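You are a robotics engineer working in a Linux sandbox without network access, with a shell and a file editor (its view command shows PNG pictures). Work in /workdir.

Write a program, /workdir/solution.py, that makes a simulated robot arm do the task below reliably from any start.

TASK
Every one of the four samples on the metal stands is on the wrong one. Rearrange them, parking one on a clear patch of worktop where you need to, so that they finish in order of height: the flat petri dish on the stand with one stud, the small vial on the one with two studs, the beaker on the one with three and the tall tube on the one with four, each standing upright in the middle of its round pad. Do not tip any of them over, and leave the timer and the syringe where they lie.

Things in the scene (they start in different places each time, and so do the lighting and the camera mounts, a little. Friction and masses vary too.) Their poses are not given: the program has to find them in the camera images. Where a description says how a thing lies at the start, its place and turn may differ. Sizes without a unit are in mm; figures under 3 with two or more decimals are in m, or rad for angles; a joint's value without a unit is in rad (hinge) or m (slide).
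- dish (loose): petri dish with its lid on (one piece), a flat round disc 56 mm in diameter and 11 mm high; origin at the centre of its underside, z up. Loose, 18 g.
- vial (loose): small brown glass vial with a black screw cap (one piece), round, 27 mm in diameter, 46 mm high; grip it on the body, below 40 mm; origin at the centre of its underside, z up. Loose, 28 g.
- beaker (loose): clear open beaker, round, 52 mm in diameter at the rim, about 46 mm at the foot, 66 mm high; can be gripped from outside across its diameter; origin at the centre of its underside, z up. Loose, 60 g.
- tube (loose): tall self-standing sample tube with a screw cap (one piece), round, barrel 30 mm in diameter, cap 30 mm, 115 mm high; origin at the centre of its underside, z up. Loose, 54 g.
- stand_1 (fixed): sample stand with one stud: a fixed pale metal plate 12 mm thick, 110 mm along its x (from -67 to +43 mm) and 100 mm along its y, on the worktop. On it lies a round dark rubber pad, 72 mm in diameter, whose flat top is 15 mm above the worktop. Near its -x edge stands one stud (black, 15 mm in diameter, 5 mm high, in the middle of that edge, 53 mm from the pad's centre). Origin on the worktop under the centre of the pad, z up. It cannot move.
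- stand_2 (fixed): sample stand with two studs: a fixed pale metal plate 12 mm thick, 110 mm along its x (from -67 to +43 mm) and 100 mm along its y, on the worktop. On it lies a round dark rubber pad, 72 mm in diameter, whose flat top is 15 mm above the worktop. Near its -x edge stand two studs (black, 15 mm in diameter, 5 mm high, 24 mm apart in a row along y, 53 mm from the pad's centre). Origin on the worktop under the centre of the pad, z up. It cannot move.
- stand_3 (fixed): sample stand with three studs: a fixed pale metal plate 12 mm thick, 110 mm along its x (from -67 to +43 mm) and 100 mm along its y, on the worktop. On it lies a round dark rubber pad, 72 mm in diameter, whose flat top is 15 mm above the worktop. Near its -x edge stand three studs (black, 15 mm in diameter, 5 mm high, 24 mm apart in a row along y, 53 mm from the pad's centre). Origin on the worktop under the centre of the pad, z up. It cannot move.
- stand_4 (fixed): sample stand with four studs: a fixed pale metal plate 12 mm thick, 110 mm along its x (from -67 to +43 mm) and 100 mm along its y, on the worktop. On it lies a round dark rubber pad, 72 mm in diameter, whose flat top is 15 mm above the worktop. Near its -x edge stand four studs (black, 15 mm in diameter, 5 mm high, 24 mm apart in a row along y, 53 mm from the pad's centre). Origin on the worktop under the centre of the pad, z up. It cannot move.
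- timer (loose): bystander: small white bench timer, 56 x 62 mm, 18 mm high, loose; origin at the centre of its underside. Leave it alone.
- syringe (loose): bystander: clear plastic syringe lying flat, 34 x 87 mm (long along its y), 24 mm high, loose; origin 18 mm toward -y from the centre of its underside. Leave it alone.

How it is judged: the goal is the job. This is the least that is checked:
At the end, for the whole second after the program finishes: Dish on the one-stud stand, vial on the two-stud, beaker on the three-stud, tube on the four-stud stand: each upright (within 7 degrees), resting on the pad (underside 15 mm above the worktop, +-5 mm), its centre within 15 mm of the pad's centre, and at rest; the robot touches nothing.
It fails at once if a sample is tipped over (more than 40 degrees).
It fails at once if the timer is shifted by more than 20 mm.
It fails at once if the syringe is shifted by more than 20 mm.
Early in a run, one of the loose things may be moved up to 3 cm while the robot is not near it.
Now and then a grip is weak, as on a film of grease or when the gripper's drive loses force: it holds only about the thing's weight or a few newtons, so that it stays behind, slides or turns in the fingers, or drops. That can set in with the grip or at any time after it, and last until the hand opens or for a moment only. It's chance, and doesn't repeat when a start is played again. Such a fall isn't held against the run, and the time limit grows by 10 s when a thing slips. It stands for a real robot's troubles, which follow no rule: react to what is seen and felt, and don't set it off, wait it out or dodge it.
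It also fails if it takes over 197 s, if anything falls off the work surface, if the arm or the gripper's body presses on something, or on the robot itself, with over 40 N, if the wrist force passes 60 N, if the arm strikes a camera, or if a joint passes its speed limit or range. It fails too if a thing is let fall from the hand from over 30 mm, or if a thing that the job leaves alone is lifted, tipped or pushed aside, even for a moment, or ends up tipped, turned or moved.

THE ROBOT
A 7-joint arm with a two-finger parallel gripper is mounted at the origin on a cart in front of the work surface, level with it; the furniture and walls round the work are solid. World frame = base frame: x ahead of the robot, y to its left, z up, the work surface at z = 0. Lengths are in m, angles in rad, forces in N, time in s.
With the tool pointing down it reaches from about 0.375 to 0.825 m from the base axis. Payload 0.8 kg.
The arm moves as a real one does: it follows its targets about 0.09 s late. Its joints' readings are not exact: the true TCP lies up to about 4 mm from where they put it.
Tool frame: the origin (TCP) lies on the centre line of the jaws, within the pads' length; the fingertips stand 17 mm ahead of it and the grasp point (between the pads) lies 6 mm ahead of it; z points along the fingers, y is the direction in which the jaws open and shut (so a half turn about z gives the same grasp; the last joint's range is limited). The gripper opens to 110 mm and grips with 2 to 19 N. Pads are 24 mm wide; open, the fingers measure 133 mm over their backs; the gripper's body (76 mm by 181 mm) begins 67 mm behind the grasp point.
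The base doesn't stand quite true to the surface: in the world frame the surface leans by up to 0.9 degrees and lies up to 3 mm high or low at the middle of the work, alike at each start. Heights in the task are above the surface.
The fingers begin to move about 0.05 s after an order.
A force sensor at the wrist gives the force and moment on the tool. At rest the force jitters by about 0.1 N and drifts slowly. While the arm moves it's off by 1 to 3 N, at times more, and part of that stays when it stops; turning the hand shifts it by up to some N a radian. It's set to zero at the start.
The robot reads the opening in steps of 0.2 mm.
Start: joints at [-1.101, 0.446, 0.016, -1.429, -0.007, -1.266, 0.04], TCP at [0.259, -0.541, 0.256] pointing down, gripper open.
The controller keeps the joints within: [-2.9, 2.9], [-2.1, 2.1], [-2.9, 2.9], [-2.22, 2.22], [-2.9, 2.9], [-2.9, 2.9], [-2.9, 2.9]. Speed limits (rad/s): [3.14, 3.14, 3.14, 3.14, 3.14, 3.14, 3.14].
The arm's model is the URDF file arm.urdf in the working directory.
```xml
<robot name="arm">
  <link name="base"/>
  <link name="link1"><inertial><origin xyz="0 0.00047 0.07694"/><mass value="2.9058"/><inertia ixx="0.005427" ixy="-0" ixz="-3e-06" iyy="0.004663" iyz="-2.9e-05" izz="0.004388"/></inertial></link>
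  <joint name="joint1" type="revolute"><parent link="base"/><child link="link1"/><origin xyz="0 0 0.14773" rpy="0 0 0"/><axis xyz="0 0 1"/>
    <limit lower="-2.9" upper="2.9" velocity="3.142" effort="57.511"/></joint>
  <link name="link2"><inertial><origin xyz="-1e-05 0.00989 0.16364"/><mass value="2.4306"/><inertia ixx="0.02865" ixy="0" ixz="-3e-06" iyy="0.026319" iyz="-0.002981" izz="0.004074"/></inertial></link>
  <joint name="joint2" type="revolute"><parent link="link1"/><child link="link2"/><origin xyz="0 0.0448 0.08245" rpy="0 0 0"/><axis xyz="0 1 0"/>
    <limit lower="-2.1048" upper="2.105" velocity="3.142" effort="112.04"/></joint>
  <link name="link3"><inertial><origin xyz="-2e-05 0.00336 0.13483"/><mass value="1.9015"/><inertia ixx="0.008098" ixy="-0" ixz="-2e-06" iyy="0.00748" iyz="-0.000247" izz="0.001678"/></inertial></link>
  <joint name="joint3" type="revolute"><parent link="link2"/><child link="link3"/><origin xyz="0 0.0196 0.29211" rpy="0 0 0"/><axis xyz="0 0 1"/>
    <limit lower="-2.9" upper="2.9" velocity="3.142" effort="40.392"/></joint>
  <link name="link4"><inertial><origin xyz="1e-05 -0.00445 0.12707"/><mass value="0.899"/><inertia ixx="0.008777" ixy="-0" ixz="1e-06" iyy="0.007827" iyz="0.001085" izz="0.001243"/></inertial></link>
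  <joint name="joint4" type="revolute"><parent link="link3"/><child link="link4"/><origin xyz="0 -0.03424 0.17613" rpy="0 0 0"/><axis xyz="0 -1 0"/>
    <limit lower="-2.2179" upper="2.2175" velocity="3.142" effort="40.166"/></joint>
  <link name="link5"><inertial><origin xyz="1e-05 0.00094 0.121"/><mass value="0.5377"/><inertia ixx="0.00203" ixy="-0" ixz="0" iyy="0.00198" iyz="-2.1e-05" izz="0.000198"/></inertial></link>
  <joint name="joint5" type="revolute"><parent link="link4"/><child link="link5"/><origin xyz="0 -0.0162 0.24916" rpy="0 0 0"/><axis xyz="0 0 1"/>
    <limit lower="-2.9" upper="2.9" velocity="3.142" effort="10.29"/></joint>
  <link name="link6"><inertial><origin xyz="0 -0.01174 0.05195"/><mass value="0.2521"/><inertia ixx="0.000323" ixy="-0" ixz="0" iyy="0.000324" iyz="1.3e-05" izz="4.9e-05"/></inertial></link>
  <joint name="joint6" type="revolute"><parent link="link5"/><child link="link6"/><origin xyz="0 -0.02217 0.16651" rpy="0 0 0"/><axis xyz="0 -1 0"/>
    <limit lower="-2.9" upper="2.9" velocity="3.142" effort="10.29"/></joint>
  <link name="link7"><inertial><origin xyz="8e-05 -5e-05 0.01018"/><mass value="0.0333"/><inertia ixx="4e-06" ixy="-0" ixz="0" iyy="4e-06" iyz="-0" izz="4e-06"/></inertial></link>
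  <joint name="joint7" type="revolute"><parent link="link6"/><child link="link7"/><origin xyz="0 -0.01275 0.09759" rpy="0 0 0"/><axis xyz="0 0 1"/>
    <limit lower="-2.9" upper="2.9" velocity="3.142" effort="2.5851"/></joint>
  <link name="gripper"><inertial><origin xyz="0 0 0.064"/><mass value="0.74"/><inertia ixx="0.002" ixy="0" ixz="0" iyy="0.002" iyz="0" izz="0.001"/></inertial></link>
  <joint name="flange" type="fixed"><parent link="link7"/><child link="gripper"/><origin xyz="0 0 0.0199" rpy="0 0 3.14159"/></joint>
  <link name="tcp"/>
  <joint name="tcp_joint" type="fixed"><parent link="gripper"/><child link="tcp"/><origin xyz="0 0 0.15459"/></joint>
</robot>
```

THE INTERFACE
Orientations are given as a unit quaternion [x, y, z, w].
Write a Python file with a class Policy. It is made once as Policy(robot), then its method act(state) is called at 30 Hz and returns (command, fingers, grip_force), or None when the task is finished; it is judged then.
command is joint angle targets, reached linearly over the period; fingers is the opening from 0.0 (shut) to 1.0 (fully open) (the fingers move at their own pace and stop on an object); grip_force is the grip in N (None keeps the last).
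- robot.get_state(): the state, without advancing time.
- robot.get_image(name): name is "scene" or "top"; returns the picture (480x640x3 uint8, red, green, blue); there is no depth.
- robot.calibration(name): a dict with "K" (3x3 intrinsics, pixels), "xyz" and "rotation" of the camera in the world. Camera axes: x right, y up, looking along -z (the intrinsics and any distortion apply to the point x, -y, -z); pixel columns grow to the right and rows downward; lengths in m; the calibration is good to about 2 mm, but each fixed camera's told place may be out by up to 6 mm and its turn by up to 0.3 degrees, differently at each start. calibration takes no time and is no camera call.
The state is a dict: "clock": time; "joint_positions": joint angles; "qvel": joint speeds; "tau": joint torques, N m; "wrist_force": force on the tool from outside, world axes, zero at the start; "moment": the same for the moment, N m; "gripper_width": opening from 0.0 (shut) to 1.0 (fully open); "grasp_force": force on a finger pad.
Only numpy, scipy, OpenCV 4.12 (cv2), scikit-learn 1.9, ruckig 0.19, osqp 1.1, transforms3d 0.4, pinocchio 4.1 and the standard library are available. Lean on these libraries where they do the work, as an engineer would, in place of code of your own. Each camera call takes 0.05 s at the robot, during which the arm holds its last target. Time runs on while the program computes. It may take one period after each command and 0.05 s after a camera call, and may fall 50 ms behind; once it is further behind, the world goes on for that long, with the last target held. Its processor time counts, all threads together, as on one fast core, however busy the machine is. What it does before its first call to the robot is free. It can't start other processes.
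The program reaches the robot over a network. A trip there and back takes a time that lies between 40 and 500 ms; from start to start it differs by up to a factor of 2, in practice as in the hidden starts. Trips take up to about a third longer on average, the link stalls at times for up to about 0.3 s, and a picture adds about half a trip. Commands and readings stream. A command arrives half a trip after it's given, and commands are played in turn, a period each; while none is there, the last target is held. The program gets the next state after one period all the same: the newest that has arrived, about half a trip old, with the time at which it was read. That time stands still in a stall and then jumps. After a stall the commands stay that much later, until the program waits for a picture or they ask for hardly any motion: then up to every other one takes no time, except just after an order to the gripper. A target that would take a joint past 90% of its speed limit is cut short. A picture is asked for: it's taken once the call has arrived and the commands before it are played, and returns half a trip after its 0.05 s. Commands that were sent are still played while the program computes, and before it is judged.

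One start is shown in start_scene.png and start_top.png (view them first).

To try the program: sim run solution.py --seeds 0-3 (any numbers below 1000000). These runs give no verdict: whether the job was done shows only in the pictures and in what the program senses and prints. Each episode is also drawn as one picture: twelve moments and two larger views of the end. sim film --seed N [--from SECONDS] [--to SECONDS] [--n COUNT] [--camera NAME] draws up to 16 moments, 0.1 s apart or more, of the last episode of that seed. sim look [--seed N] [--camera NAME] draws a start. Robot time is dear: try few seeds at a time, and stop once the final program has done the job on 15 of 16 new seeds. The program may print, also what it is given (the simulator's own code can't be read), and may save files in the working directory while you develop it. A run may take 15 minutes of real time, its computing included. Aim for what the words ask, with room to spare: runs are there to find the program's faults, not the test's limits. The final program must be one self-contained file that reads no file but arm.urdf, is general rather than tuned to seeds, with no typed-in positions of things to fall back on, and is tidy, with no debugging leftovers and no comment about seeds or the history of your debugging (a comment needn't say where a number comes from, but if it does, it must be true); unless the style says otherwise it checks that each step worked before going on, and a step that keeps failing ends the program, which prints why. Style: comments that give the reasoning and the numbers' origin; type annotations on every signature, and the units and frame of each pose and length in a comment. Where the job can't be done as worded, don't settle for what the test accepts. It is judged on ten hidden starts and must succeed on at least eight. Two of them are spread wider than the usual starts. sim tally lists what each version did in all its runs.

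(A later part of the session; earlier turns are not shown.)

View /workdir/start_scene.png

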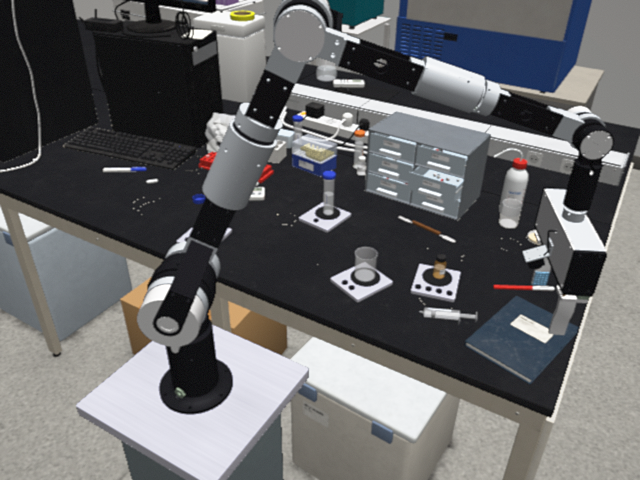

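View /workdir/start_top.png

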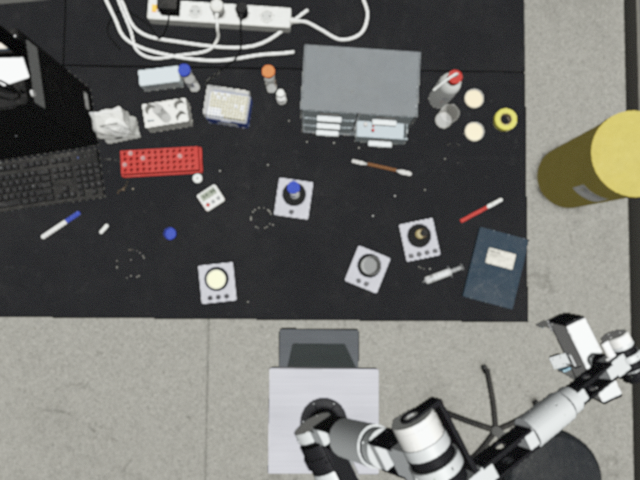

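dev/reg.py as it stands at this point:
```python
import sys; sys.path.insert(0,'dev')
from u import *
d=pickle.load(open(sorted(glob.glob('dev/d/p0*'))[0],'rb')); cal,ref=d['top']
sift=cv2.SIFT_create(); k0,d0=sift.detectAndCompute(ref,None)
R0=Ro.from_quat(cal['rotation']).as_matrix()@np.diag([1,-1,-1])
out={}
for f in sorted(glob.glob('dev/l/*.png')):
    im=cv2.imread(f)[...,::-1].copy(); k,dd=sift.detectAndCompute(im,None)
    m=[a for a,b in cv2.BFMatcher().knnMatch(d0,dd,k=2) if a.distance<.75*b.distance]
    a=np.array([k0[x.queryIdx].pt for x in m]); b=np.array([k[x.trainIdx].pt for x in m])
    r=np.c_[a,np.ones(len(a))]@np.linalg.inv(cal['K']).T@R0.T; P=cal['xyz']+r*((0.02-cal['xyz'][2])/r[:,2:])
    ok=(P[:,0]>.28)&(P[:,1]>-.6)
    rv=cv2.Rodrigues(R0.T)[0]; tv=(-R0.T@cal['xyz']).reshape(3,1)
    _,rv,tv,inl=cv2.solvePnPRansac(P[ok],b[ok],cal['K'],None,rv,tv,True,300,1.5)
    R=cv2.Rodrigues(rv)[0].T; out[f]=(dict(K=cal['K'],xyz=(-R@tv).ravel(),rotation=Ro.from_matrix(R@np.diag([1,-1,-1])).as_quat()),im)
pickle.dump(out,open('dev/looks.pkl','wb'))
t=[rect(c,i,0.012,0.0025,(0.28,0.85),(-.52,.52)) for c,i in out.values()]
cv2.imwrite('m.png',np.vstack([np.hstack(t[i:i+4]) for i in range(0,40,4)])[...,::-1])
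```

```bash
cd /workdir; cat > solution.py <<'E'
"""Sort four samples onto their stands by height, parking one on the worktop where needed.

The stands and samples are found by fitting drawn models to the top camera's picture. The camera
is tied to the arm by a picture of the hand, and the worktop's plane by three fingertip touches.
The program then looks, makes one move, and looks again, until every sample is on its own pad.

Units are m, rad, N and s throughout. There are two frames, both with x ahead, y left and z up:
  map frame    where the top camera, as told, sees things; z is the height above the worktop.
  robot frame  the base frame, as the joint readings give it.
A pose is [x, y, z, yaw]: the point midway between the fingertips, the tool pointing down and its
x axis turned by yaw from the frame's x axis. The jaws open at right angles to that axis.
"""
from __future__ import annotations

import itertools
from collections import Counter
from collections.abc import Callable, Generator
from dataclasses import dataclass
from typing import Any, NamedTuple

import cv2
import numpy as np
import pinocchio as pin
import ruckig
from numpy import ndarray as Array
from scipy.interpolate import CubicSpline
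from scipy.optimize import least_squares
from scipy.spatial.transform import Rotation

# A step yields once per control period and may return a result.
Step = Generator[None, None, Any]


class StepFailed(Exception):
    """A step did not work, but may do so after a fresh look."""


class GiveUp(Exception):
    """The job cannot be finished."""


# ---------------------------------------------------------------------------------- the things

class Layer(NamedTuple):
    """A round slice of a sample as it looks from above."""
    low: float  # m above the sample's underside
    high: float  # m above the sample's underside
    radius: float  # m
    colour: tuple[float, float, float]  # RGB: 0 is the worktop's shade, 1 the plates'
    opacity: float


@dataclass(frozen=True)
class Sample:
    """A sample's sizes (m), the stand it belongs on, and its looks from the bottom up."""
    name: str
    studs: int
    diameter: float
    height: float
    grip_depth: float  # how far the fingertips reach below its top
    layers: tuple[Layer, ...]


# Sizes are the task's; the layers were fitted to top-camera pictures. The grips are high, so that
# a sample hangs plumb, and shallow, so that one that slides leaves the fingers before it can drag.
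# The order is that of preference for parking: a parked sample is handled twice, so the steadiest
# come first.
SAMPLES = (
    Sample("beaker", 3, 0.052, 0.066, 0.020, (
        Layer(0.000, 0.003, 0.0230, (0.8, 0.8, 0.8), 0.5),
        Layer(0.003, 0.066, 0.0250, (0.6, 0.6, 0.6), 0.4))),
    Sample("dish", 1, 0.056, 0.011, 0.009, (
        Layer(0.000, 0.009, 0.0275, (1.2, 1.1, 0.9), 1.0),)),
    Sample("vial", 2, 0.027, 0.046, 0.022, (
        Layer(0.000, 0.020, 0.0130, (0.8, 0.6, 0.3), 0.8),
        Layer(0.020, 0.036, 0.0135, (0.4, 0.2, 0.0), 0.3),
        Layer(0.038, 0.046, 0.0105, (0.05, 0.05, 0.05), 1.0))),
    Sample("tube", 4, 0.030, 0.115, 0.018, (
        Layer(0.000, 0.055, 0.0140, (0.8, 0.8, 0.8), 0.6),
        Layer(0.055, 0.105, 0.0145, (0.6, 0.6, 0.6), 0.4),
        Layer(0.105, 0.115, 0.0155, (0.15, 0.28, 0.95), 1.0))),
)

# The stands, from the task (m, in a stand's own frame).
PLATE_TOP, PLATE_MIDDLE, PLATE_HALF = 0.012, np.array([-0.012, 0.0]), np.array([0.055, 0.050])
PAD_TOP, PAD_RADIUS = 0.015, 0.036
STUD_TOP, STUD_RADIUS, STUD_X, STUD_PITCH = 0.017, 0.0075, -0.053, 0.024
CLUTTER_TOP = 0.024  # m, given to all that is neither stand nor sample: the syringe's height


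def rotate(xy: Array, angle: Array | float) -> Array:
    """Turn points (..., 2) about the origin by angle (rad)."""
    c, s = np.cos(angle), np.sin(angle)
    return np.stack([c * xy[..., 0] - s * xy[..., 1], s * xy[..., 0] + c * xy[..., 1]], axis=-1)


def length(xy: Array) -> Array:
    """Length of each vector (..., 2)."""
    return np.hypot(xy[..., 0], xy[..., 1])


def grid(xs: Array, ys: Array) -> Array:
    """All pairs of xs and ys, shaped (len(xs), len(ys), 2)."""
    return np.stack(np.meshgrid(xs, ys, indexing="ij"), axis=-1)


@dataclass(frozen=True)
class Stand:
    """A stand. Its methods give how far (m) map-frame points xy lie outside one of its parts."""
    centre: Array  # the pad's centre: m, map frame
    yaw: float  # rad, map frame
    studs: int = 0

    def local(self, xy: Array) -> Array:
        """Map-frame points in the stand's own frame (m)."""
        return rotate(xy - self.centre, -self.yaw)

    def from_plate(self, xy: Array) -> Array:
        beyond = np.abs(self.local(xy) - PLATE_MIDDLE) - PLATE_HALF
        return np.maximum(beyond[..., 0], beyond[..., 1])

    def from_pad(self, xy: Array) -> Array:
        return length(xy - self.centre) - PAD_RADIUS

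    def from_studs(self, xy: Array) -> Array:
        local, nearest = self.local(xy), np.full(xy.shape[:-1], np.inf)
        for y in (np.arange(self.studs) - (self.studs - 1) / 2) * STUD_PITCH:
            nearest = np.minimum(nearest, length(local - [STUD_X, y]))
        return nearest - STUD_RADIUS

    def bare_metal(self, xy: Array) -> Array:
        """Which points lie well inside the plate and clear of the pad and the row of studs."""
        return ((self.from_plate(xy) < -0.004) & (self.from_pad(xy) > 0.004)
                & (np.abs(self.local(xy)[..., 0] - STUD_X) > STUD_RADIUS + 0.003))


# -------------------------------------------------------------------------------------- vision

# The map is a grid on the plane of the plates' tops. It spans the arm's reach over the bench, in
# cells a little finer than the top camera's pixels (2.9 mm there).
CELL = 0.002  # m
MAP = grid(np.arange(0.25, 0.87, CELL), np.arange(-0.58, 0.58, CELL))  # m, map frame
BLUR = 1.1  # cells: the camera's blur, fitted to its pictures
PLATE_SIDE, PAD_SHADE, STUD_SHADE = 0.4, 0.03, -0.15  # on the scale of Layer.colour, likewise fitted
SEARCH = 0.044  # m round a sample's expected place: it may have been moved by 30 mm
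MISFIT_LIMIT = 0.3  # the share of a sample's contrast that its model may leave unexplained

# The white top of the gripper's body lies at the flange (URDF: 154.6 mm behind the TCP). Its half
# sizes along tool x and y were measured in the top camera.
HAND_TOP, HAND_TOP_HALF = 0.1716, np.array([0.0240, 0.0864])  # m, the first above the fingertips


def cell_of(xy: Array) -> tuple[Array, Array]:
    """Row and column of the map cells nearest to xy (m, map frame)."""
    index = np.clip(np.rint((xy - MAP[0, 0]) / CELL).astype(int), 0, np.array(MAP.shape[:2]) - 1)
    return index[..., 0], index[..., 1]


def window(xy: Array, reach: float) -> tuple[slice, slice]:
    """The part of the map within reach (m) of xy (m, map frame) along either axis."""
    (top, bottom), (left, right) = cell_of(np.array([xy - reach, xy + reach]))
    return slice(top, bottom + 1), slice(left, right + 1)


def cover(distance: Array) -> Array:
    """The share of each cell inside a shape, from its distance (m) outside it; shaped for RGB."""
    return np.clip(0.5 - distance / CELL, 0.0, 1.0)[..., None]


def blur(picture: Array) -> Array:
    """Blur a drawn picture as the camera does."""
    return cv2.GaussianBlur(picture, (0, 0), BLUR).reshape(picture.shape)


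def distance_to(mask: Array) -> Array:
    """Each map cell's distance (m) from the nearest cell of mask."""
    return CELL * cv2.distanceTransform((~mask).astype(np.uint8), cv2.DIST_L2, 5).clip(max=1e3)


class Camera:
    """The top camera: reads its pictures, and draws things as it would see them on the map."""

    def __init__(self, calibration: dict[str, Any]) -> None:
        self.place = np.asarray(calibration["xyz"])  # m, map frame
        axes = Rotation.from_quat(calibration["rotation"]).as_matrix() * [1, -1, -1]
        self.projection = np.asarray(calibration["K"]) @ axes.T

    def resample(self, image: Array, xy: Array, z: float) -> Array:
        """The image's colours at a grid of points xy at height z (m, map frame)."""
        pixel = (np.dstack([xy, np.full(xy.shape[:2], z)]) - self.place) @ self.projection.T
        pixel = (pixel[..., :2] / pixel[..., 2:]).astype(np.float32)
        return cv2.remap(image.astype(np.float32), pixel, None, cv2.INTER_CUBIC,
                         borderMode=cv2.BORDER_REPLICATE)

    def along_ray(self, xy: Array, z_from: float, z_to: float) -> Array:
        """Where the lines of sight through xy at height z_from pass height z_to (m, map frame)."""
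        scale = (self.place[2] - z_to) / (self.place[2] - z_from)
        return self.place[:2] + (xy - self.place[:2]) * scale

    def draw_stand(self, canvas: Array, xy: Array, stand: Stand, metal: Array | float) -> Array:
        """Paint a stand of colour metal over a canvas whose cells lie at xy (m, map frame)."""
        for outside, z, colour in ((stand.from_plate, 0.0, PLATE_SIDE * metal),
                                   (stand.from_plate, PLATE_TOP, metal),
                                   (stand.from_pad, PAD_TOP, PAD_SHADE),
                                   (stand.from_studs, STUD_TOP, STUD_SHADE)):
            canvas = canvas + cover(outside(self.along_ray(xy, PLATE_TOP, z))) * (colour - canvas)
        return canvas

    def draw_sample(self, xy: Array, sample: Sample, foot: Array) -> tuple[Array, Array]:
        """An upright sample's own light, and the share of the background that it lets through.

        xy are the cells to draw and foot is the centre of its underside (m, map frame)."""
        light, through = np.zeros(xy.shape[:2] + (3,)), np.ones(xy.shape[:2] + (1,))
        for layer in sample.layers:
            # A layer's outline is a disc swept from where its bottom shows to where its top does.
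            low, high = (self.along_ray(xy, PLATE_TOP, foot[2] + z) - foot[:2]
                         for z in (layer.low, layer.high))
            sweep = high - low
            share = np.clip(-(low * sweep).sum(-1) / ((sweep ** 2).sum(-1) + 1e-12), 0.0, 1.0)
            alpha = layer.opacity * cover(length(low + share[..., None] * sweep) - layer.radius)
            light, through = light + alpha * (layer.colour - light), through * (1 - alpha)
        return light, through


def level(picture: Array, stands: list[Stand]) -> Array:
    """Rescale a map picture so that the worktop is 0 and the plates are 1, whatever the light."""
    # An opening wider than a stand leaves only the worktop, with any broad glare on it.
    dark = cv2.morphologyEx(cv2.blur(picture, (7, 7)), cv2.MORPH_OPEN, np.ones((81, 81), np.uint8))
    picture = picture - cv2.blur(dark, (41, 41))
    if not stands:  # The plates cover about 4 % of the map and are among its brightest things.
        return picture / np.percentile(picture, 96, axis=(0, 1))
    return picture / np.mean([metal_colour(picture, stand) for stand in stands], axis=0)


def metal_colour(picture: Array, stand: Stand) -> Array:
    """The colour of a stand's plate in a map picture."""
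    near = window(stand.centre, 0.09)
    return np.median(picture[near][stand.bare_metal(MAP[near])], axis=0)


def find_stands(camera: Camera, picture: Array) -> list[Stand]:
    """The four stands in a levelled map picture."""
    # Score every place and turn for bright metal with dark round it and at the rim of the pad.
    bright = np.clip(picture.min(axis=2), 0.0, 1.0)[::2, ::2]
    xy, axis = MAP[::2, ::2], np.arange(-24, 25) * 2 * CELL
    patch, yaws, scores = grid(axis, axis), np.radians(np.arange(0, 360, 8)), []
    for yaw in yaws:
        model = Stand(np.zeros(2), yaw)
        metal = model.bare_metal(patch)
        border = np.abs(model.from_plate(patch) - 0.007) < 0.004
        rim = np.abs(model.from_pad(patch) + 0.004) < 0.003
        kernel = metal / metal.sum() - 0.6 * border / border.sum() - 0.4 * rim / rim.sum()
        scores.append(cv2.filter2D(bright, -1, kernel.astype(np.float32)))
    score, turn = np.max(scores, axis=0), np.argmax(scores, axis=0)
    stands = []
    for _ in SAMPLES:
        best = np.unravel_index(np.argmax(score), score.shape)
        if score[best] < 0.5:  # A perfect match is 1.
            raise StepFailed(f"only {len(stands)} stands can be seen")
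        stands.append(fit_stand(camera, picture, Stand(xy[best], yaws[turn[best]])))
        score[length(xy - xy[best]) < 0.09] = 0.0  # Plates cannot overlap.
    if {stand.studs for stand in stands} != {sample.studs for sample in SAMPLES}:
        raise StepFailed(f"the stands seem to have {[stand.studs for stand in stands]} studs")
    return stands


def fit_stand(camera: Camera, picture: Array, guess: Stand) -> Stand:
    """Refine a stand's pose against a levelled map picture and count its studs."""
    near = window(guess.centre, 0.10)
    xy, seen = MAP[near], picture[near].mean(axis=2, keepdims=True)
    metal = float(metal_colour(picture, guess).mean())
    used = (guess.from_plate(xy) < 0.010) & (guess.from_pad(xy) > -0.004)  # Leave out the sample.

    def misfit(pose: Array, studs: int) -> Array:
        drawn = camera.draw_stand(np.zeros_like(seen), xy, Stand(pose[:2], pose[2], studs), metal)
        return (blur(drawn) - seen)[used, 0]

    # The robust loss discounts a tall sample that shows over the plate, and clutter beside it.
    pose = least_squares(misfit, np.r_[guess.centre, guess.yaw], args=(0,), loss="soft_l1",
                         f_scale=0.1, x_scale=[0.001, 0.001, 0.02], max_nfev=12).x
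    studs = min(range(1, 5), key=lambda count: np.sum(misfit(pose, count) ** 2))
    return Stand(pose[:2], pose[2], studs)


class Bench:
    """The fixed stands, and what the last picture showed on and round them (m, map frame)."""

    def __init__(self, camera: Camera, image: Array) -> None:
        self.camera = camera
        self.stands = find_stands(camera, level(camera.resample(image, MAP, PLATE_TOP), []))
        self.relief = np.zeros(MAP.shape[:2])  # the stands' height in each cell
        for stand in self.stands:
            self.relief[stand.from_plate(MAP) < 0] = PLATE_TOP
            self.relief[stand.from_pad(MAP) < 0] = PAD_TOP
            self.relief[stand.from_studs(MAP) < 0] = STUD_TOP
        self.feet: dict[Sample, Array] = {}  # the centre of each sample's underside
        self.clutter = np.zeros(MAP.shape[:2], bool)
        self.read(image)
        # Any sample may be on any pad: take the arrangement that fits best as a whole.
        misfits = {(sample, i): self.search(sample, stand.centre)[0]
                   for sample in SAMPLES for i, stand in enumerate(self.stands)}
        order = min(itertools.permutations(range(len(self.stands))),
                    key=lambda order: sum(misfits[pair] for pair in zip(SAMPLES, order)))
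        self.update(image, {sample: self.stands[i].centre[None] for sample, i in zip(SAMPLES, order)})

    def read(self, image: Array) -> None:
        """Take in a picture, and draw the bench without its loose things in the same light."""
        self.picture = level(self.camera.resample(image, MAP, PLATE_TOP), self.stands)
        self.empty = np.zeros(self.picture.shape)
        for stand in self.stands:
            near = window(stand.centre, 0.10)
            self.empty[near] = self.camera.draw_stand(self.empty[near], MAP[near], stand,
                                                      metal_colour(self.picture, stand))

    def update(self, image: Array, expected: dict[Sample, Array]) -> None:
        """Find each sample near one of the places (n, 2) expected of it, or where it last was."""
        self.read(image)
        feet, known = {}, self.relief > 0
        for sample in SAMPLES:
            places = expected[sample] if sample in expected else self.feet[sample][None, :2]
            _, rough = min((self.search(sample, xy) for xy in places), key=lambda found: found[0])
            misfit, feet[sample] = self.refine(sample, rough)
            print('DBG', sample.name, round(misfit, 3), feet[sample].round(4))
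            if misfit > MISFIT_LIMIT:
                raise StepFailed(f"the {sample.name} cannot be seen standing upright")
            near = window(rough, 0.08)
            known[near] |= self.camera.draw_sample(MAP[near], sample, feet[sample])[1][..., 0] < 1
        self.feet = feet
        # Clutter is whatever else is bright or coloured, but for specks under 10 mm across.
        marked = (self.picture.max(axis=2) > 0.25) | (np.ptp(self.picture, axis=2) > 0.10)
        marked &= distance_to(known) > 0.006  # Blur spreads the known things about this far.
        self.clutter = cv2.morphologyEx(marked.astype(np.uint8), cv2.MORPH_OPEN,
                                        np.ones((5, 5), np.uint8)) > 0

    def foot_at(self, sample: Sample, xy: Array) -> Array:
        """The centre of a sample's underside when it stands at xy, perhaps leaning on an edge."""
        near = window(xy, sample.diameter)
        under = self.relief[near][length(MAP[near] - xy) < sample.diameter / 2 - 0.003]
        return np.r_[xy, (under.max(initial=0.0) + self.relief[cell_of(xy)]) / 2]

    def search(self, sample: Sample, around: Array) -> tuple[float, Array]:
        """The least misfit of a sample within SEARCH of a place, and where it is, to 4 mm."""
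        near = window(around, 0.08)
        light, through = map(blur, self.camera.draw_sample(MAP[near], sample,
                                                           self.foot_at(sample, around)))
        used = through[..., 0] < 0.995
        steps = np.arange(-SEARCH, SEARCH + CELL, 2 * CELL)
        shifts = grid(steps, steps).reshape(-1, 2)
        cells = cell_of(MAP[near][used] + shifts[:, None])
        empty = blur(self.empty)[cells]
        drawn = light[used] + through[used] * empty
        misfit = (((drawn - self.picture[cells]) ** 2).sum(axis=(1, 2))
                  / ((drawn - empty) ** 2).sum(axis=(1, 2)))
        return float(misfit.min()), around + shifts[np.argmin(misfit)]

    def refine(self, sample: Sample, rough: Array) -> tuple[float, Array]:
        """Fit a sample's place finely; returns the misfit and the centre of its underside."""
        near, start = window(rough, 0.08), self.foot_at(sample, rough)
        xy, seen, empty = MAP[near], self.picture[near], self.empty[near]
        used = distance_to(self.camera.draw_sample(xy, sample, start)[1][..., 0] < 1) < 0.005

        def drawn(fit: Array) -> Array:
            """fit is the place, then a gain for the sample's shading and an offset for glare."""
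            light, through = self.camera.draw_sample(xy, sample, np.r_[fit[:2], start[2]])
            return blur(fit[2] * light + through * empty)[used] + fit[3]

        fit = least_squares(lambda fit: (drawn(fit) - seen[used]).ravel(), np.r_[rough, 1.0, 0.0],
                            bounds=(np.r_[rough - 0.008, 0.7, -0.05], np.r_[rough + 0.008, 1.4, 0.15]),
                            x_scale=[0.001, 0.001, 0.1, 0.1], max_nfev=10)
        contrast = np.sum((drawn(fit.x) - fit.x[3] - blur(empty)[used]) ** 2)
        return float(np.sum(fit.fun ** 2) / contrast), self.foot_at(sample, fit.x[:2])

    def home(self, sample: Sample) -> Stand:
        """The stand on which a sample belongs."""
        return next(stand for stand in self.stands if stand.studs == sample.studs)

    def error(self, sample: Sample) -> float:
        """How far (m) a sample is from the middle of its own pad."""
        return float(length(self.feet[sample][:2] - self.home(sample).centre))

    def blocks(self, other: Sample, sample: Sample) -> bool:
        """Whether other stands within 20 mm of the room that sample needs on its own pad."""
        apart = length(self.feet[other][:2] - self.home(sample).centre)
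        return other is not sample and apart < (sample.diameter + other.diameter) / 2 + 0.020

    def heights(self, without: Sample | None = None) -> Array:
        """The height (m) of what is in each map cell, leaving out one sample."""
        heights = np.maximum(self.relief, CLUTTER_TOP * self.clutter)
        for sample, foot in self.feet.items():
            if sample is not without:
                heights[length(MAP - foot[:2]) < sample.diameter / 2] = foot[2] + sample.height
        return heights


def find_hand(camera: Camera, image: Array, pose: Array) -> Array:
    """How far (m) the camera sees the hand from its robot-frame pose, which must have yaw 0.

    The wrist hides the left half of the hand's white top, so the right end's edges are used."""
    step = 0.0005  # m
    axis = np.arange(-0.05, 0.05 + step / 2, step)
    end = pose[:2] - [0.0, HAND_TOP_HALF[1]]
    grey = camera.resample(image, end + grid(axis, axis), pose[2] + HAND_TOP).mean(axis=2)
    # The template is the last 25 mm of the white top with 6 mm of dark round it.
    xy = grid(np.arange(-0.030, 0.030 + step / 2, step), np.arange(-0.006, 0.025, step))
    template = (np.abs(xy[..., 0]) < HAND_TOP_HALF[0] + step / 2) & (xy[..., 1] > -step / 2)
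    template = cv2.GaussianBlur(template.astype(np.float32), (0, 0), 0.0018 / step)
    match = cv2.matchTemplate(grey, template, cv2.TM_CCOEFF_NORMED)
    best = np.unravel_index(np.argmax(match), match.shape)
    print('DBG hand', match[best])
    if match[best] < 0.85:
        raise StepFailed("the hand cannot be made out in the top camera")
    return axis[list(best)] - xy[0, 0]


# ------------------------------------------------------------------------------------ planning

REACH = (0.39, 0.72)  # m from the base axis, for places of the program's own choosing: inside the
#                       arm's reach, and short of the tall things at the back of the bench
TRAVEL_HEIGHT = 0.165  # m, fingertips: 35 mm over the tube on a stand
BODY_HEIGHT = 0.068  # m above the fingertips: the task's 78 mm, less a margin
FINGER_GAP = 0.002  # m under the fingertips where they reach down beside a pad or plate
HAND_YAWS = np.radians(np.arange(-90, 91, 10))  # A half turn gives the same grasp.
SPARE_OPENING = 0.030  # m by which the jaws open wider than a sample


def box(x: tuple[float, float], y: tuple[float, float]) -> Array:
    """Points (n, 2) at most 12 mm apart that fill a rectangle (m)."""
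    xs, ys = (np.linspace(low, high, int((high - low) / 0.012) + 2) for low, high in (x, y))
    return grid(xs, ys).reshape(-1, 2)


# Outlines from above, in m along the pose's x axis and across it. The body's size is the task's;
# the small camera housing on its side was measured in the pictures.
BODY = np.vstack([box((-0.038, 0.038), (-0.091, 0.091)), box((-0.070, -0.038), (-0.020, 0.020))])


def fingers(opening: float) -> Array:
    """The two fingers' outline at an opening (m): each is 24 mm wide and 12 mm thick."""
    one = box((-0.012, 0.012), (opening / 2, opening / 2 + 0.012))
    return np.vstack([one, -one])


def clearance(heights: Array, parts: list[tuple[Array, float]], xy: Array, yaw: Array) -> Array:
    """Sideways room (m) round the hand at places xy (..., 2) with turns yaw (...), map frame.

    Each part is an outline and the height (m) of its underside; only what is higher counts."""
    return np.min([distance_to(heights > underside)[
        cell_of(xy[..., None, :] + rotate(outline, yaw[..., None]))].min(axis=-1)
        for outline, underside in parts], axis=0)


def hand_pose(bench: Bench, sample: Sample, foot: Array) -> Array:
    """The map-frame pose with most room in which to grip or release a sample standing at foot."""
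    heights, opening = bench.heights(without=sample), sample.diameter + SPARE_OPENING
    swept = np.vstack([fingers(opening), fingers(opening - 0.015), fingers(sample.diameter)])
    # Beside a stand the dish may only be within reach with the fingertips raised a little.
    for z in foot[2] + sample.height - sample.grip_depth + np.array([0.0, 0.002, 0.004, 0.006]):
        parts = [(swept, z - FINGER_GAP / 2), (BODY, z + BODY_HEIGHT)]
        room = clearance(heights, parts, foot[:2], HAND_YAWS)
        # Once there is 30 mm of room, the least turn is best: it keeps the long body sideways on.
        best = np.argmax(np.minimum(room, 0.030) - 0.004 * np.abs(HAND_YAWS))
        if room[best] >= 0.003:
            return np.r_[foot[:2], z, HAND_YAWS[best]]
    raise GiveUp(f"there is no room for the hand round the {sample.name}")


def plan_carry(bench: Bench, sample: Sample, start: Array, goal: Array) -> Array:
    """A level path of map-frame poses (n, 4) from above the pose start to above the pose goal.

    The sample is carried low and, where it can be, over bare worktop, so that it would land on
    its foot if it slipped. It goes over the other samples only if there is no way round."""
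    t = np.linspace(0.0, 1.0, 41)[:, None]
    line = start + t * (goal - start)
    side = rotate(goal[:2] - start[:2], np.pi / 2) / max(length(goal[:2] - start[:2]), 0.05)
    bends = np.linspace(-0.4, 0.4, 17)  # m: sideways shifts of a cubic Bezier's two inner points
    bulge = np.array([3 * t * (1 - t) * ((1 - t) * a + t * b) for a in bends for b in bends])
    paths = line[:, :2] + bulge * side
    yaws, strides = np.broadcast_to(line[:, 3], paths.shape[:2]), length(np.diff(paths, axis=1))
    radius, ends = sample.diameter / 2, length(line[[0, -1], :2])
    reachable = ((length(paths) > min(REACH[0], ends.min()) - 0.005)
                 & (length(paths) < max(REACH[1], ends.max()) + 0.005)).all(axis=1)
    # A metre over a stand costs as much as 3 m of bare worktop, and over clutter as much as 10 m.
    cells = cell_of(paths[:, 1:])
    cost = (strides * (1 + 2 * (distance_to(bench.relief > 0)[cells] < radius)
                       + 9 * (distance_to(bench.clutter)[cells] < radius + 0.020))).sum(axis=1)
    heights = bench.heights(without=sample)
    held = np.vstack([box((-radius, radius), (-radius, radius)), fingers(sample.diameter)])
    # At the lowest height a sample that has slid to the very fingertips still clears the studs by
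    # 7 mm, and any sample, as gripped, clears the clutter by as much.
    lowest = max(STUD_TOP + sample.height, CLUTTER_TOP + sample.height - sample.grip_depth) + 0.007
    for z in (lowest, heights.max() + sample.height + 0.010):
        parts = [(held, max(z - sample.height, CLUTTER_TOP + 0.001)), (BODY, z + BODY_HEIGHT)]
        room = clearance(heights, parts, paths, yaws)
        # A path needs 20 mm of room, or as much as its ends have, and is the better for 40 mm.
        allowed = reachable & (room.min(axis=1) >= min(0.020, room[0, [0, -1]].min() - CELL))
        total = cost + 400 * (strides * np.maximum(0.040 - room[:, 1:], 0.0)).sum(axis=1)
        if allowed.any():
            best = np.argmin(np.where(allowed, total, np.inf))
            return np.column_stack([paths[best], np.full(len(line), z), line[:, 3]])
    raise GiveUp(f"there is no way to carry the {sample.name}")


def clear_spots(bench: Bench, radius: float) -> Array:
    """Places (n, 2; m, map frame) in reach with bare worktop for radius (m) round them, and with
    room for the hand to come down even if a sample has since been moved by 30 mm."""
    heights, xy = bench.heights(), MAP[::5, ::5].reshape(-1, 2)
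    xy = xy[(length(xy) > REACH[0] + 0.01) & (length(xy) < REACH[1] - 0.03)
            & (np.abs(xy[:, 1]) < 0.45) & (distance_to(heights > 0)[cell_of(xy)] > radius)]
    xy = xy[clearance(heights, [(BODY, BODY_HEIGHT)], xy, np.zeros(len(xy))) > 0.040]
    if len(xy) < 3:
        raise GiveUp("there is no clear patch of worktop")
    return xy


def touch_spots(bench: Bench) -> list[Array]:
    """Three places (m, map frame), right to left, that fix the worktop's plane well at the pads."""
    spots, pads = clear_spots(bench, 0.055), np.array([stand.centre for stand in bench.stands])
    spots = spots[::max(1, len(spots) // 40)]
    trios = spots[np.array(list(itertools.combinations(range(len(spots)), 3)))]
    # A plane through three touches gives each pad's height as a weighted sum of them; small
    # weights keep the touches' errors from growing.
    corners = np.concatenate([trios, np.ones((len(trios), 3, 1))], axis=2)
    usable = np.abs(np.linalg.det(corners)) > 1e-3
    if not usable.any():
        raise GiveUp("there is too little clear worktop to measure its plane")
    weights = np.column_stack([pads, np.ones(len(pads))]) @ np.linalg.inv(corners[usable])
    best = trios[usable][np.argmin((weights ** 2).sum(axis=2).max(axis=1))]
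    return sorted(best, key=lambda xy: xy[1])


def parking_spot(bench: Bench, sample: Sample) -> Array:
    """A clear place (m, map frame) that is little out of a sample's way and has room to spare."""
    spots = clear_spots(bench, sample.diameter / 2 + 0.035)
    way = length(spots - bench.feet[sample][:2]) + length(spots - bench.home(sample).centre)
    room = distance_to(bench.heights() > 0)[cell_of(spots)]
    return spots[np.argmin(way - 6 * np.minimum(room, 0.10))]


# -------------------------------------------------------------------------------------- motion

PERIOD = 1 / 30  # s
FULL_OPENING = 0.110  # m
TIP = 0.017  # m from the TCP to the fingertips
GRIP = 10.0  # N: 17 times the heaviest sample's weight, yet a sample pushed from below gives way
JOINT_SPEED = 1.6  # rad/s, half the limit
TRAVEL_SPEED, PLUNGE_SPEED, CARRY_SPEED, LIFT_SPEED, LOWER_SPEED = 0.6, 0.22, 0.16, 0.06, 0.025  # m/s
# The arm was measured to press with 7 to 10 N per mm, and news of a touch can be 0.7 s late. So
# when feeling for a surface the target creeps, and never leads the last reading by more than LEAD.
CREEP_SPEED, LEAD = 0.007, 0.0025  # m/s, m
TOUCH_FORCE, BUMP_FORCE = 4.0, 12.0  # N; the sensor is off by up to 3 N while the arm moves


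class Arm:
    """Moves the arm and the jaws, and reads them. All poses are in the robot frame."""

    def __init__(self) -> None:
        self.model = pin.buildModelFromUrdf("arm.urdf")
        self.data, self.tcp = self.model.createData(), self.model.getFrameId("tcp")
        self.state: dict[str, Any] = {}
        self.joints = np.zeros(self.model.nq)  # rad, as ordered
        self.opening = FULL_OPENING  # m, as ordered

    def forward(self, joints: Array) -> pin.SE3:
        """The TCP's placement at the given joint angles."""
        pin.framesForwardKinematics(self.model, self.data, np.asarray(joints))
        return self.data.oMf[self.tcp]

    def pose_at(self, joints: Array) -> Array:
        """The pose at the given joint angles."""
        tcp = self.forward(joints)
        return np.r_[tcp.translation + TIP * tcp.rotation[:, 2],
                     np.arctan2(tcp.rotation[1, 0], tcp.rotation[0, 0])]

    def solve(self, pose: Array, near: Array) -> Array:
        """Joint angles for a pose, close to near. Joint 3 is held, which keeps the elbow up."""
        turn = Rotation.from_euler("xz", [np.pi, pose[3]]).as_matrix()
        joints, free = near.copy(), [0, 1, 3, 4, 5, 6]
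        for _ in range(30):
            tcp = self.forward(joints)
            error = np.r_[pose[:3] + [0, 0, TIP] - tcp.translation, pin.log3(turn @ tcp.rotation.T)]
            if np.abs(error).max() < 1e-6:
                if (np.abs(joints) < self.model.upperPositionLimit - 0.01).all():
                    return joints
                break
            jacobian = pin.computeFrameJacobian(self.model, self.data, joints, self.tcp,
                                                pin.LOCAL_WORLD_ALIGNED)
            joints[free] += np.clip(np.linalg.solve(jacobian[:, free], error), -0.2, 0.2)
        raise GiveUp(f"the pose {pose.round(3)} is out of reach")

    def ordered(self) -> Array:
        return self.pose_at(self.joints)

    def measured(self) -> Array:
        return self.pose_at(self.state["joint_positions"])

    def width(self) -> float:
        """The jaws' measured opening (m)."""
        return self.state["gripper_width"] * FULL_OPENING

    def force(self) -> Array:
        return np.array(self.state["wrist_force"])

    def wait_for(self, done: Callable[[], bool], timeout: float) -> Step:
        """Hold still until done() has held for three periods; returns whether it came to that."""
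        streak = 0
        for _ in range(round(timeout / PERIOD)):
            yield
            streak = streak + 1 if done() else 0
            if streak == 3:
                return True
        return False

    def settle(self) -> Step:
        """Wait until the readings show the arm at its target; returns whether it got there."""
        target = self.ordered()
        return (yield from self.wait_for(
            lambda: np.abs(self.measured() - target)[:3].max() < 0.0008, 2.0))

    def follow(self, poses: Array, speed: float, stop: Callable[[], bool] | None = None) -> Step:
        """Run through poses (n, 4), the first being the present one, at up to speed (m/s).

        Returns False if stop() ended the move early."""
        joints = [self.joints]
        for pose in poses[1:]:
            joints.append(self.solve(pose, joints[-1]))
        # Progress is counted in seconds at full speed, so that one limit serves tool and joints.
        spans = np.maximum(np.linalg.norm(np.diff(poses[:, :3], axis=0), axis=1) / speed,
                           np.abs(np.diff(joints, axis=0)).max(axis=1) / JOINT_SPEED)
        progress = np.r_[0.0, np.cumsum(spans + 1e-6)]
        spline, limits, timing = CubicSpline(progress, joints), ruckig.InputParameter(1), ruckig.Trajectory(1)
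        limits.target_position = [progress[-1]]
        limits.max_velocity, limits.max_acceleration, limits.max_jerk = [1.0], [3.0], [20.0]
        ruckig.Ruckig(1).calculate(limits, timing)
        for t in np.arange(PERIOD, timing.duration + PERIOD, PERIOD):
            if stop is not None and stop():
                return False
            self.joints = spline(timing.at_time(min(t, timing.duration))[0][0])
            yield
        return True

    def move_to_height(self, z: float, speed: float, stop: Callable[[], bool] | None = None) -> Step:
        """Move the fingertips straight up or down to z (m); returns False if stopped early."""
        poses = np.tile(self.ordered(), (10, 1))
        poses[:, 2] = np.linspace(poses[0, 2], z, len(poses))
        return (yield from self.follow(poses, speed, stop))

    def travel(self, xy: Array, yaw: float) -> Step:
        """Rise to TRAVEL_HEIGHT if below it, then swing round the base to above xy (m)."""
        if self.ordered()[2] < TRAVEL_HEIGHT - 0.001:
            yield from self.move_to_height(TRAVEL_HEIGHT, PLUNGE_SPEED)
        x, y, z, turn = self.ordered()
        radius, bearing, z, turn = np.linspace(
            [np.hypot(x, y), np.arctan2(y, x), z, turn],
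            [length(xy), np.arctan2(xy[1], xy[0]), TRAVEL_HEIGHT, yaw], 25).T
        poses = np.column_stack([radius * np.cos(bearing), radius * np.sin(bearing), z, turn])
        yield from self.follow(poses, TRAVEL_SPEED)

    def descend(self, z: float, speed: float, limit: float) -> Step:
        """Go down to z (m) and settle; returns False, having backed off, on meeting limit (N)."""
        rest = self.force()[2]

        def pressed() -> bool:
            return self.force()[2] - rest > limit

        if (yield from self.move_to_height(z, speed, pressed)):
            target = self.ordered()[2]
            yield from self.wait_for(lambda: pressed() or self.measured()[2] - target < 0.0008, 2.0)
            if not pressed():
                return True
        yield from self.move_to_height(self.measured()[2] + 0.003, LIFT_SPEED)
        yield from self.settle()
        return False

    def feel_down(self, floor: float) -> Step:
        """Creep down until something pushes back, and ease off to there.

        Returns the fingertips' height (m) at the touch, or None if they got to floor (m)."""
        pose, rest = self.ordered(), self.force()[2]
        for _ in range(round(12.0 / PERIOD)):
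            z = self.measured()[2]
            if self.force()[2] - rest > TOUCH_FORCE:
                print('DBG touch', round(z, 4), round(floor, 4), self.force() , round(rest, 1))
                self.joints = self.solve(np.r_[pose[:2], z, pose[3]], self.joints)
                yield
                return z
            if z < floor + 0.0005:
                return None
            pose[2] = min(pose[2], max(pose[2] - CREEP_SPEED * PERIOD, z - LEAD, floor))
            self.joints = self.solve(pose, self.joints)
            yield
        raise StepFailed("the arm is held up on its way down")

    def open_to(self, opening: float) -> Step:
        """Open the jaws to opening (m) and wait for them."""
        self.opening = opening
        if not (yield from self.wait_for(lambda: self.width() > opening - 0.004, 3.0)):
            raise GiveUp("the jaws do not open")


# ------------------------------------------------------------------------------------- the job

LOOKOUT = np.array([0.18, 0.42])  # m, robot frame; here or mirrored, the arm hides none of the bench
SURFACE_DOUBT = 0.013  # m, from the task: 0.9 degrees over 0.35 m, 3 mm offset, 4 mm of TCP error
CENTRED, CLOSE_ENOUGH = 0.005, 0.010  # m from the pad's middle: the aim, and the most that is left
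TIME_LIMIT, MOVE_TIME = 197.0, 25.0  # s: the task's, and a move with its look over a slow link
ATTEMPTS = 4


class Policy:
    """Runs the job as one generator, which act() advances a period at a time."""

    def __init__(self, robot: Any) -> None:
        self.arm = Arm()
        self.robot = robot
        self.camera = Camera(robot.calibration("top"))
        self.bench: Bench
        self.offset = np.zeros(2)  # m: where the camera sees the hand, less where the arm has it
        self.plane = np.zeros(3)  # the worktop in the robot frame: z = plane . [x, y, 1], m
        self.expected: dict[Sample, Array] = {}  # m, map frame: where a handled sample may now be
        self.job: Step | None = None

    def act(self, state: dict[str, Any]) -> tuple[Array, float, float] | None:
        self.arm.state = state
        if self.job is None:
            self.arm.joints = np.array(state["joint_positions"])
            self.job = self.run()
        try:
            next(self.job)
        except StopIteration:
            return None
        except GiveUp as reason:
            print(f"Stopped: {reason}.")
            return None
        return self.arm.joints, self.arm.opening / FULL_OPENING, GRIP

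    def report(self, message: str) -> None:
        print(f"{self.arm.state['clock']:5.1f} s  {message}")

    def run(self) -> Step:
        """The whole job. Each move is chosen from a fresh picture, which also checks the last."""
        yield from self.retry(self.survey)
        yield from self.retry(self.calibrate_camera)
        yield from self.retry(self.measure_worktop)
        tries: Counter[Sample] = Counter()
        while True:
            yield from self.retry(self.look)
            move = self.next_move(tries)
            if move is None:
                self.report("done; off centre by " + ", ".join(
                    f"{1000 * self.bench.error(sample):.1f} mm ({sample.name})" for sample in SAMPLES))
                return
            sample, xy = move
            tries[sample] += 1
            if tries[sample] > ATTEMPTS + 1:  # One move more, as it may have been parked.
                raise GiveUp(f"the {sample.name} has been tried {ATTEMPTS + 1} times")
            try:
                yield from self.transfer(sample, xy)
            except StepFailed as reason:
                self.report(f"{reason}; looking again")

    def retry(self, step: Callable[[int], Step]) -> Step:
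        """Run a step, which is told the number of its attempt, until it works."""
        for attempt in range(ATTEMPTS):
            try:
                return (yield from step(attempt))
            except StepFailed as reason:
                self.report(str(reason))
        raise GiveUp(f"the step '{step.__name__}' failed {ATTEMPTS} times")

    def to_robot(self, pose: Array) -> Array:
        """A map-frame pose in the robot frame."""
        lift = self.plane @ np.r_[pose[:2], 1.0]
        # The map takes the worktop as level, so a thing really lies along its line of sight.
        xy = self.camera.along_ray(pose[:2], 0.0, lift) - self.offset
        return np.r_[xy, pose[2] + lift, pose[3]]

    def picture(self) -> Step:
        """The top camera's picture, once the arm has had time to catch up with its target."""
        for _ in range(5):
            yield
        return self.robot.get_image("top")

    def stand_aside(self, far_side: bool) -> Step:
        """Swing to the lookout on the side where the arm is, or on the other side."""
        xy = LOOKOUT * [1, np.copysign(1, self.arm.ordered()[1]) * (-1 if far_side else 1)]
        yield from self.arm.travel(xy, np.arctan2(xy[1], xy[0]))

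    def survey(self, attempt: int) -> Step:
        """Find the stands and the samples. The arm starts out of the camera's way."""
        if attempt:
            yield from self.stand_aside(far_side=True)
        self.bench = Bench(self.camera, (yield from self.picture()))

    def look(self, attempt: int) -> Step:
        """Get the arm out of the way and find the samples again."""
        yield from self.stand_aside(far_side=attempt == 2)
        self.bench.update((yield from self.picture()), self.expected)
        self.expected = {}

    def calibrate_camera(self, attempt: int) -> Step:
        """Measure the offset between camera and arm, which may be over 10 mm as told."""
        # Hold the hand's right end against a dark background and nearly under the camera, where
        # the body's grey sides do not show. Each further attempt takes a place further down the list.
        ends = self.camera.place[:2] + grid(np.linspace(-0.04, 0.04, 9),
                                            np.linspace(-0.12, 0.12, 13)).reshape(-1, 2)
        behind = self.camera.along_ray(ends, TRAVEL_HEIGHT + HAND_TOP, PLATE_TOP)
        room = distance_to(self.bench.heights() > 0)[cell_of(behind)]
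        merit = np.minimum(room, 0.065) - np.abs(ends - self.camera.place[:2]) @ [0.5, 0.05]
        xy = ends[np.argsort(-merit)[8 * attempt]] + [0.0, HAND_TOP_HALF[1]]
        yield from self.arm.travel(xy, 0.0)
        yield from self.arm.settle()
        self.offset = find_hand(self.camera, (yield from self.picture()), self.arm.measured())
        self.report(f"the camera is off by {np.round(1000 * self.offset, 1)} mm")

    def measure_worktop(self, attempt: int) -> Step:
        """Touch the worktop in three places: the dish leaves only 2 mm for an error in height."""
        if attempt:
            yield from self.retry(self.look)
        arm, touches = self.arm, []
        arm.opening = 0.010
        for xy in touch_spots(self.bench):
            yield from arm.travel(xy - self.offset, 0.0)
            if not (yield from arm.descend(SURFACE_DOUBT, PLUNGE_SPEED, BUMP_FORCE)):
                raise StepFailed("the hand met something above the worktop")
            z = yield from arm.feel_down(-SURFACE_DOUBT)
            if z is None:
                raise StepFailed("the worktop could not be felt")
            touches.append([*xy, z])
        touches = np.array(touches)
        plane = np.linalg.solve(np.column_stack([touches[:, :2], np.ones(3)]), touches[:, 2])
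        if length(plane[:2]) > np.radians(1.6):  # The task's 0.9 degrees, and the arm's own errors.
            raise StepFailed("the three touches do not fit a level worktop")
        self.plane = plane
        self.report(f"the worktop leans by {np.degrees(length(plane[:2])):.2f} degrees")
        print('DBG', plane, touches)

    def next_move(self, tries: Counter[Sample]) -> tuple[Sample, Array] | None:
        """Which sample to move next and where to (m, map frame); None when all are home."""
        bench = self.bench
        astray = [sample for sample in SAMPLES if bench.error(sample) > CLOSE_ENOUGH]
        if not astray and self.arm.state["clock"] < TIME_LIMIT - 2 * MOVE_TIME:
            astray = [sample for sample in SAMPLES if bench.error(sample) > CENTRED and tries[sample] < 3]
        if not astray:
            return None
        for sample in astray:
            if not any(bench.blocks(other, sample) for other in SAMPLES):
                self.report(f"{sample.name} to stand {sample.studs}")
                return sample, bench.home(sample).centre
        # Every pad that is wanted is taken, so the samples form a ring: break it by parking one.
        sample = next(other for other in SAMPLES if any(bench.blocks(other, s) for s in astray))
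        self.report(f"{sample.name} to the worktop")
        return sample, parking_spot(bench, sample)

    def transfer(self, sample: Sample, xy: Array) -> Step:
        """Move a sample to xy (m, map frame). The hand is empty afterwards, whatever happens."""
        arm, bench = self.arm, self.bench
        foot, target = bench.feet[sample], bench.foot_at(sample, xy)
        start, goal = hand_pose(bench, sample, foot), hand_pose(bench, sample, target)
        goal[2] = target[2] + start[2] - foot[2]
        path = plan_carry(bench, sample, start, goal)
        print('DBG plan', start.round(4), goal.round(4), path[20].round(3))
        yield from self.grip(sample, self.to_robot(start))

        def lost() -> bool:
            return arm.width() < sample.diameter / 2  # The vial's cap is wider than this.

        # If it slips it may come down anywhere along the way, so the next look searches it all.
        self.expected = {sample: path[::4, :2]}
        route = np.array([self.to_robot(pose) for pose in path])
        yield from arm.move_to_height(route[0, 2], LIFT_SPEED)
        yield from arm.settle()
        if (yield from arm.follow(route, CARRY_SPEED, lost)):
            yield from arm.settle()
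        if not lost():
            yield from self.set_down(self.to_robot(goal)[2])
        slipped = lost()
        yield from arm.open_to(sample.diameter + SPARE_OPENING)
        if slipped:
            raise StepFailed(f"the {sample.name} slipped out of the fingers")

    def grip(self, sample: Sample, pose: Array) -> Step:
        """Close the jaws on a sample at a robot-frame pose and check that they hold it."""
        arm, opening = self.arm, sample.diameter + SPARE_OPENING
        arm.opening = opening
        yield from arm.travel(pose[:2], pose[3])
        if not (yield from arm.descend(pose[2], PLUNGE_SPEED, BUMP_FORCE)):
            raise StepFailed(f"the hand met something on its way to the {sample.name}")
        yield from arm.settle()
        for _ in range(2):
            arm.opening = 0.0
            firm = yield from arm.wait_for(lambda: arm.state["grasp_force"] > GRIP / 2, 2.0)
            width = arm.width()
            print('DBG grip', firm, round(width, 4), arm.state["grasp_force"], arm.force())
            fits = abs(width - sample.diameter) < 0.005
            if firm and fits:
                return
            yield from arm.open_to(opening)
            if not fits:
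                raise StepFailed(f"the jaws closed to {1000 * width:.0f} mm on the {sample.name}")
            self.report(f"the grip on the {sample.name} is weak")
        raise StepFailed(f"the jaws do not hold the {sample.name}")

    def set_down(self, z: float) -> Step:
        """Lower the held sample until it stands, which is due with the fingertips at z (m, robot
        frame) but comes sooner if it has slid down in the fingers."""
        yield from self.arm.descend(z + 0.003, LOWER_SPEED, TOUCH_FORCE)
        # A weak grip slides without pushing back, so 3 mm past the due height counts as down too.
        yield from self.arm.feel_down(z - 0.003)
E
cat > dev/t1.py <<'E'
import sys; sys.path[:0]=['dev','.']
import pickle,time,numpy as np,solution as S,io,contextlib
L=pickle.load(open('dev/looks.pkl','rb')); B={}
for f,(cal,im) in L.items():
    t=time.process_time(); o=io.StringIO()
    try:
        with contextlib.redirect_stdout(o): b=S.Bench(S.Camera(cal),im)
    except Exception as e: print(f,'FAIL',repr(e),o.getvalue()); continue
    B[f]=b
    s=''
    for sm,l in zip(S.SAMPLES,o.getvalue().splitlines()):
        st=min(b.stands,key=lambda s:S.length(s.centre-b.feet[sm][:2])); s+=' %s@%d %s %s'%(sm.name,st.studs,l.split()[2],(1000*(b.feet[sm][:2]-st.centre)).round(1))
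    print(f[6:9],'%.1f'%(time.process_time()-t),s)
pickle.dump(B,open('dev/B.pkl','wb'))
E
OMP_NUM_THREADS=1 python dev/t1.py
```

```text
100 3.5  beaker@2 0.042 [ 1.9 -3.2] dish@4 0.005 [-0.7 -1.9] vial@3 0.069 [2.6 2.2] tube@1 0.143 [ 3.  -3.8]
dev/l/101.png FAIL StepFailed('the stands seem to have [4, 2, 1, 1] studs') 
102 4.1  beaker@1 0.051 [-4.1 -3.3] dish@4 0.009 [ 2.2 -4. ] vial@3 0.079 [0.9 4.3] tube@2 0.083 [0.7 0.9]
dev/l/103.png FAIL StepFailed('the stands seem to have [1, 2, 2, 1] studs') 
dev/l/104.png FAIL StepFailed('the stands seem to have [1, 2, 1, 4] studs') 
dev/l/105.png FAIL StepFailed('the stands seem to have [2, 2, 1, 1] studs') 
dev/l/106.png FAIL StepFailed('the vial cannot be seen standing upright') DBG beaker 0.032 [ 0.625  -0.3128  0.015 ]
DBG dish 0.007 [0.6909 0.072  0.015 ]
DBG vial 0.892 [ 0.5571 -0.1851  0.015 ]

107 3.6  beaker@2 0.032 [-0.3  4.4] dish@4 0.009 [ 1.9 -1.7] vial@3 0.085 [-2.4 -0.3] tube@1 0.145 [-2.  3.]
108 3.2  beaker@1 0.044 [1.4 1.7] dish@4 0.014 [-2.  3.] vial@3 0.148 [2.9 1.1] tube@2 0.121 [ 4.5 -2.3]
dev/l/109.png FAIL StepFailed('the stands seem to have [1, 2, 2, 1] studs') 
110 3.2  beaker@1 0.037 [1.  1.5] dish@3 0.009 [ 2. -2.] vial@4 0.079 [0.8 4.8] tube@2 0.177 [ 2.8 -2.8]
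dev/l/111.png FAIL StepFailed('the vial cannot be seen standing upright') DBG beaker 0.054 [ 0.4117 -0.1229  0.015 ]
DBG dish 0.009 [0.4784 0.2794 0.015 ]
DBG vial 1.043 [0.7474 0.1113 0.    ]

dev/l/112.png FAIL StepFailed('the vial cannot be seen standing upright') DBG beaker 0.05 [ 0.442  -0.0648  0.015 ]
DBG dish 0.008 [0.448  0.3411 0.015 ]
DBG vial 0.778 [ 0.5722 -0.2343  0.017 ]

dev/l/113.png FAIL StepFailed('the stands seem to have [2, 3, 1, 2] studs') 
dev/l/114.png FAIL StepFailed('the vial cannot be seen standing upright') DBG beaker 0.045 [0.4624 0.2397 0.015 ]
DBG dish 0.008 [ 0.494  -0.1515  0.015 ]
DBG vial 0.839 [ 0.6873 -0.3415  0.    ]

115 2.9  beaker@1 0.068 [ 2.3 -3.9] dish@3 0.008 [ 1.3 -3.4] vial@4 0.065 [-1.5  4.7] tube@2 0.091 [ 0.5 -4.3]
116 3.0  beaker@2 0.04 [3.5 1.5] dish@3 0.003 [ 0.3 -2.4] vial@4 0.06 [-0.3  0.5] tube@1 0.129 [-1.6  0.4]
117 3.1  beaker@1 0.058 [0.7 2.7] dish@4 0.011 [-2.2  3.3] vial@3 0.077 [-2.1 -1.5] tube@2 0.165 [ 0.4 -5.5]
dev/l/118.png FAIL StepFailed('the vial cannot be seen standing upright') DBG beaker 0.031 [0.5339 0.3088 0.015 ]
DBG dish 0.01 [0.5961 0.0197 0.015 ]
DBG vial 0.691 [ 0.3936 -0.163   0.0135]

dev/l/119.png FAIL StepFailed('the stands seem to have [1, 1, 2, 2] studs') 
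dev/l/120.png FAIL StepFailed('the stands seem to have [1, 2, 2, 1] studs') 
121 3.2  beaker@2 0.037 [ 1.4 -1.9] dish@3 0.012 [ 1.5 -3.9] vial@4 0.073 [3.6 1.8] tube@1 0.159 [ 1.9 -0.8]
122 3.2  beaker@2 0.034 [ 3.1 -0.7] dish@3 0.004 [-1.9 -3.6] vial@4 0.072 [-0. -0.] tube@1 0.077 [0.1 0.3]
dev/l/123.png FAIL StepFailed('the beaker cannot be seen standing upright') DBG beaker 0.786 [ 0.5539 -0.321   0.015 ]

dev/l/124.png FAIL StepFailed('the stands seem to have [2, 2, 1, 3] studs') 
125 3.3  beaker@2 0.037 [2.4 2.8] dish@3 0.006 [1.  2.1] vial@4 0.107 [-4.1  2.5] tube@1 0.094 [3.3 0.6]
dev/l/126.png FAIL StepFailed('the vial cannot be seen standing upright') DBG beaker 0.036 [0.4645 0.3401 0.015 ]
DBG dish 0.008 [ 0.5035 -0.2733  0.015 ]
DBG vial 1.053 [ 0.5554 -0.0849  0.006 ]

dev/l/127.png FAIL StepFailed('the vial cannot be seen standing upright') DBG beaker 0.027 [ 0.6509 -0.2613  0.015 ]
DBG dish 0.007 [0.4662 0.2991 0.015 ]
DBG vial 0.804 [ 0.4303 -0.0956  0.0135]

128 2.8  beaker@1 0.066 [-1.1 -1.4] dish@4 0.011 [ 4.2 -1.8] vial@3 0.062 [-2.   1.4] tube@2 0.107 [ 3.  -3.1]
129 3.2  beaker@1 0.071 [1.1 1.9] dish@3 0.006 [-2.8 -1.3] vial@4 0.099 [-2.5 -6. ] tube@2 0.116 [4.  0.7]
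dev/l/130.png FAIL StepFailed('the stands seem to have [2, 1, 2, 1] studs') 
dev/l/131.png FAIL StepFailed('the stands seem to have [2, 2, 1, 1] studs') 
132 3.3  beaker@1 0.041 [ 1.2 -1.5] dish@4 0.01 [-1.3  2.2] vial@3 0.066 [ 5.4 -1. ] tube@2 0.139 [3.4 0.7]
dev/l/133.png FAIL StepFailed('the vial cannot be seen standing upright') DBG beaker 0.044 [0.6809 0.1238 0.015 ]
DBG dish 0.009 [ 0.5191 -0.0564  0.015 ]
DBG vial 0.827 [ 0.4857 -0.1985  0.006 ]

134 3.2  beaker@2 0.046 [ 3.7 -2.4] dish@4 0.006 [-0.1 -1.8] vial@3 0.078 [-1.8 -1.5] tube@1 0.098 [ 4.3 -1. ]
135 3.4  beaker@2 0.048 [ 2.7 -0.4] dish@3 0.011 [-1.8  1.2] vial@4 0.071 [-0.3  1.4] tube@1 0.093 [3.7 1.4]
136 3.5  beaker@1 0.061 [ 1.6 -2.2] dish@4 0.014 [-3.   0.6] vial@3 0.105 [ 0.6 -3.7] tube@2 0.089 [ 0.9 -0.8]
dev/l/137.png FAIL StepFailed('the stands seem to have [2, 2, 1, 3] studs') 
138 3.0  beaker@2 0.048 [-1.1 -2.4] dish@4 0.007 [-3.4  1.1] vial@3 0.057 [3.4 3.6] tube@1 0.16 [3.1 0.4]
139 3.1  beaker@1 0.038 [ 0.5 -4.5] dish@3 0.006 [-2.6  0.7] vial@4 0.122 [-0.7  1.9] tube@2 0.102 [ 1.8 -1.3]
```

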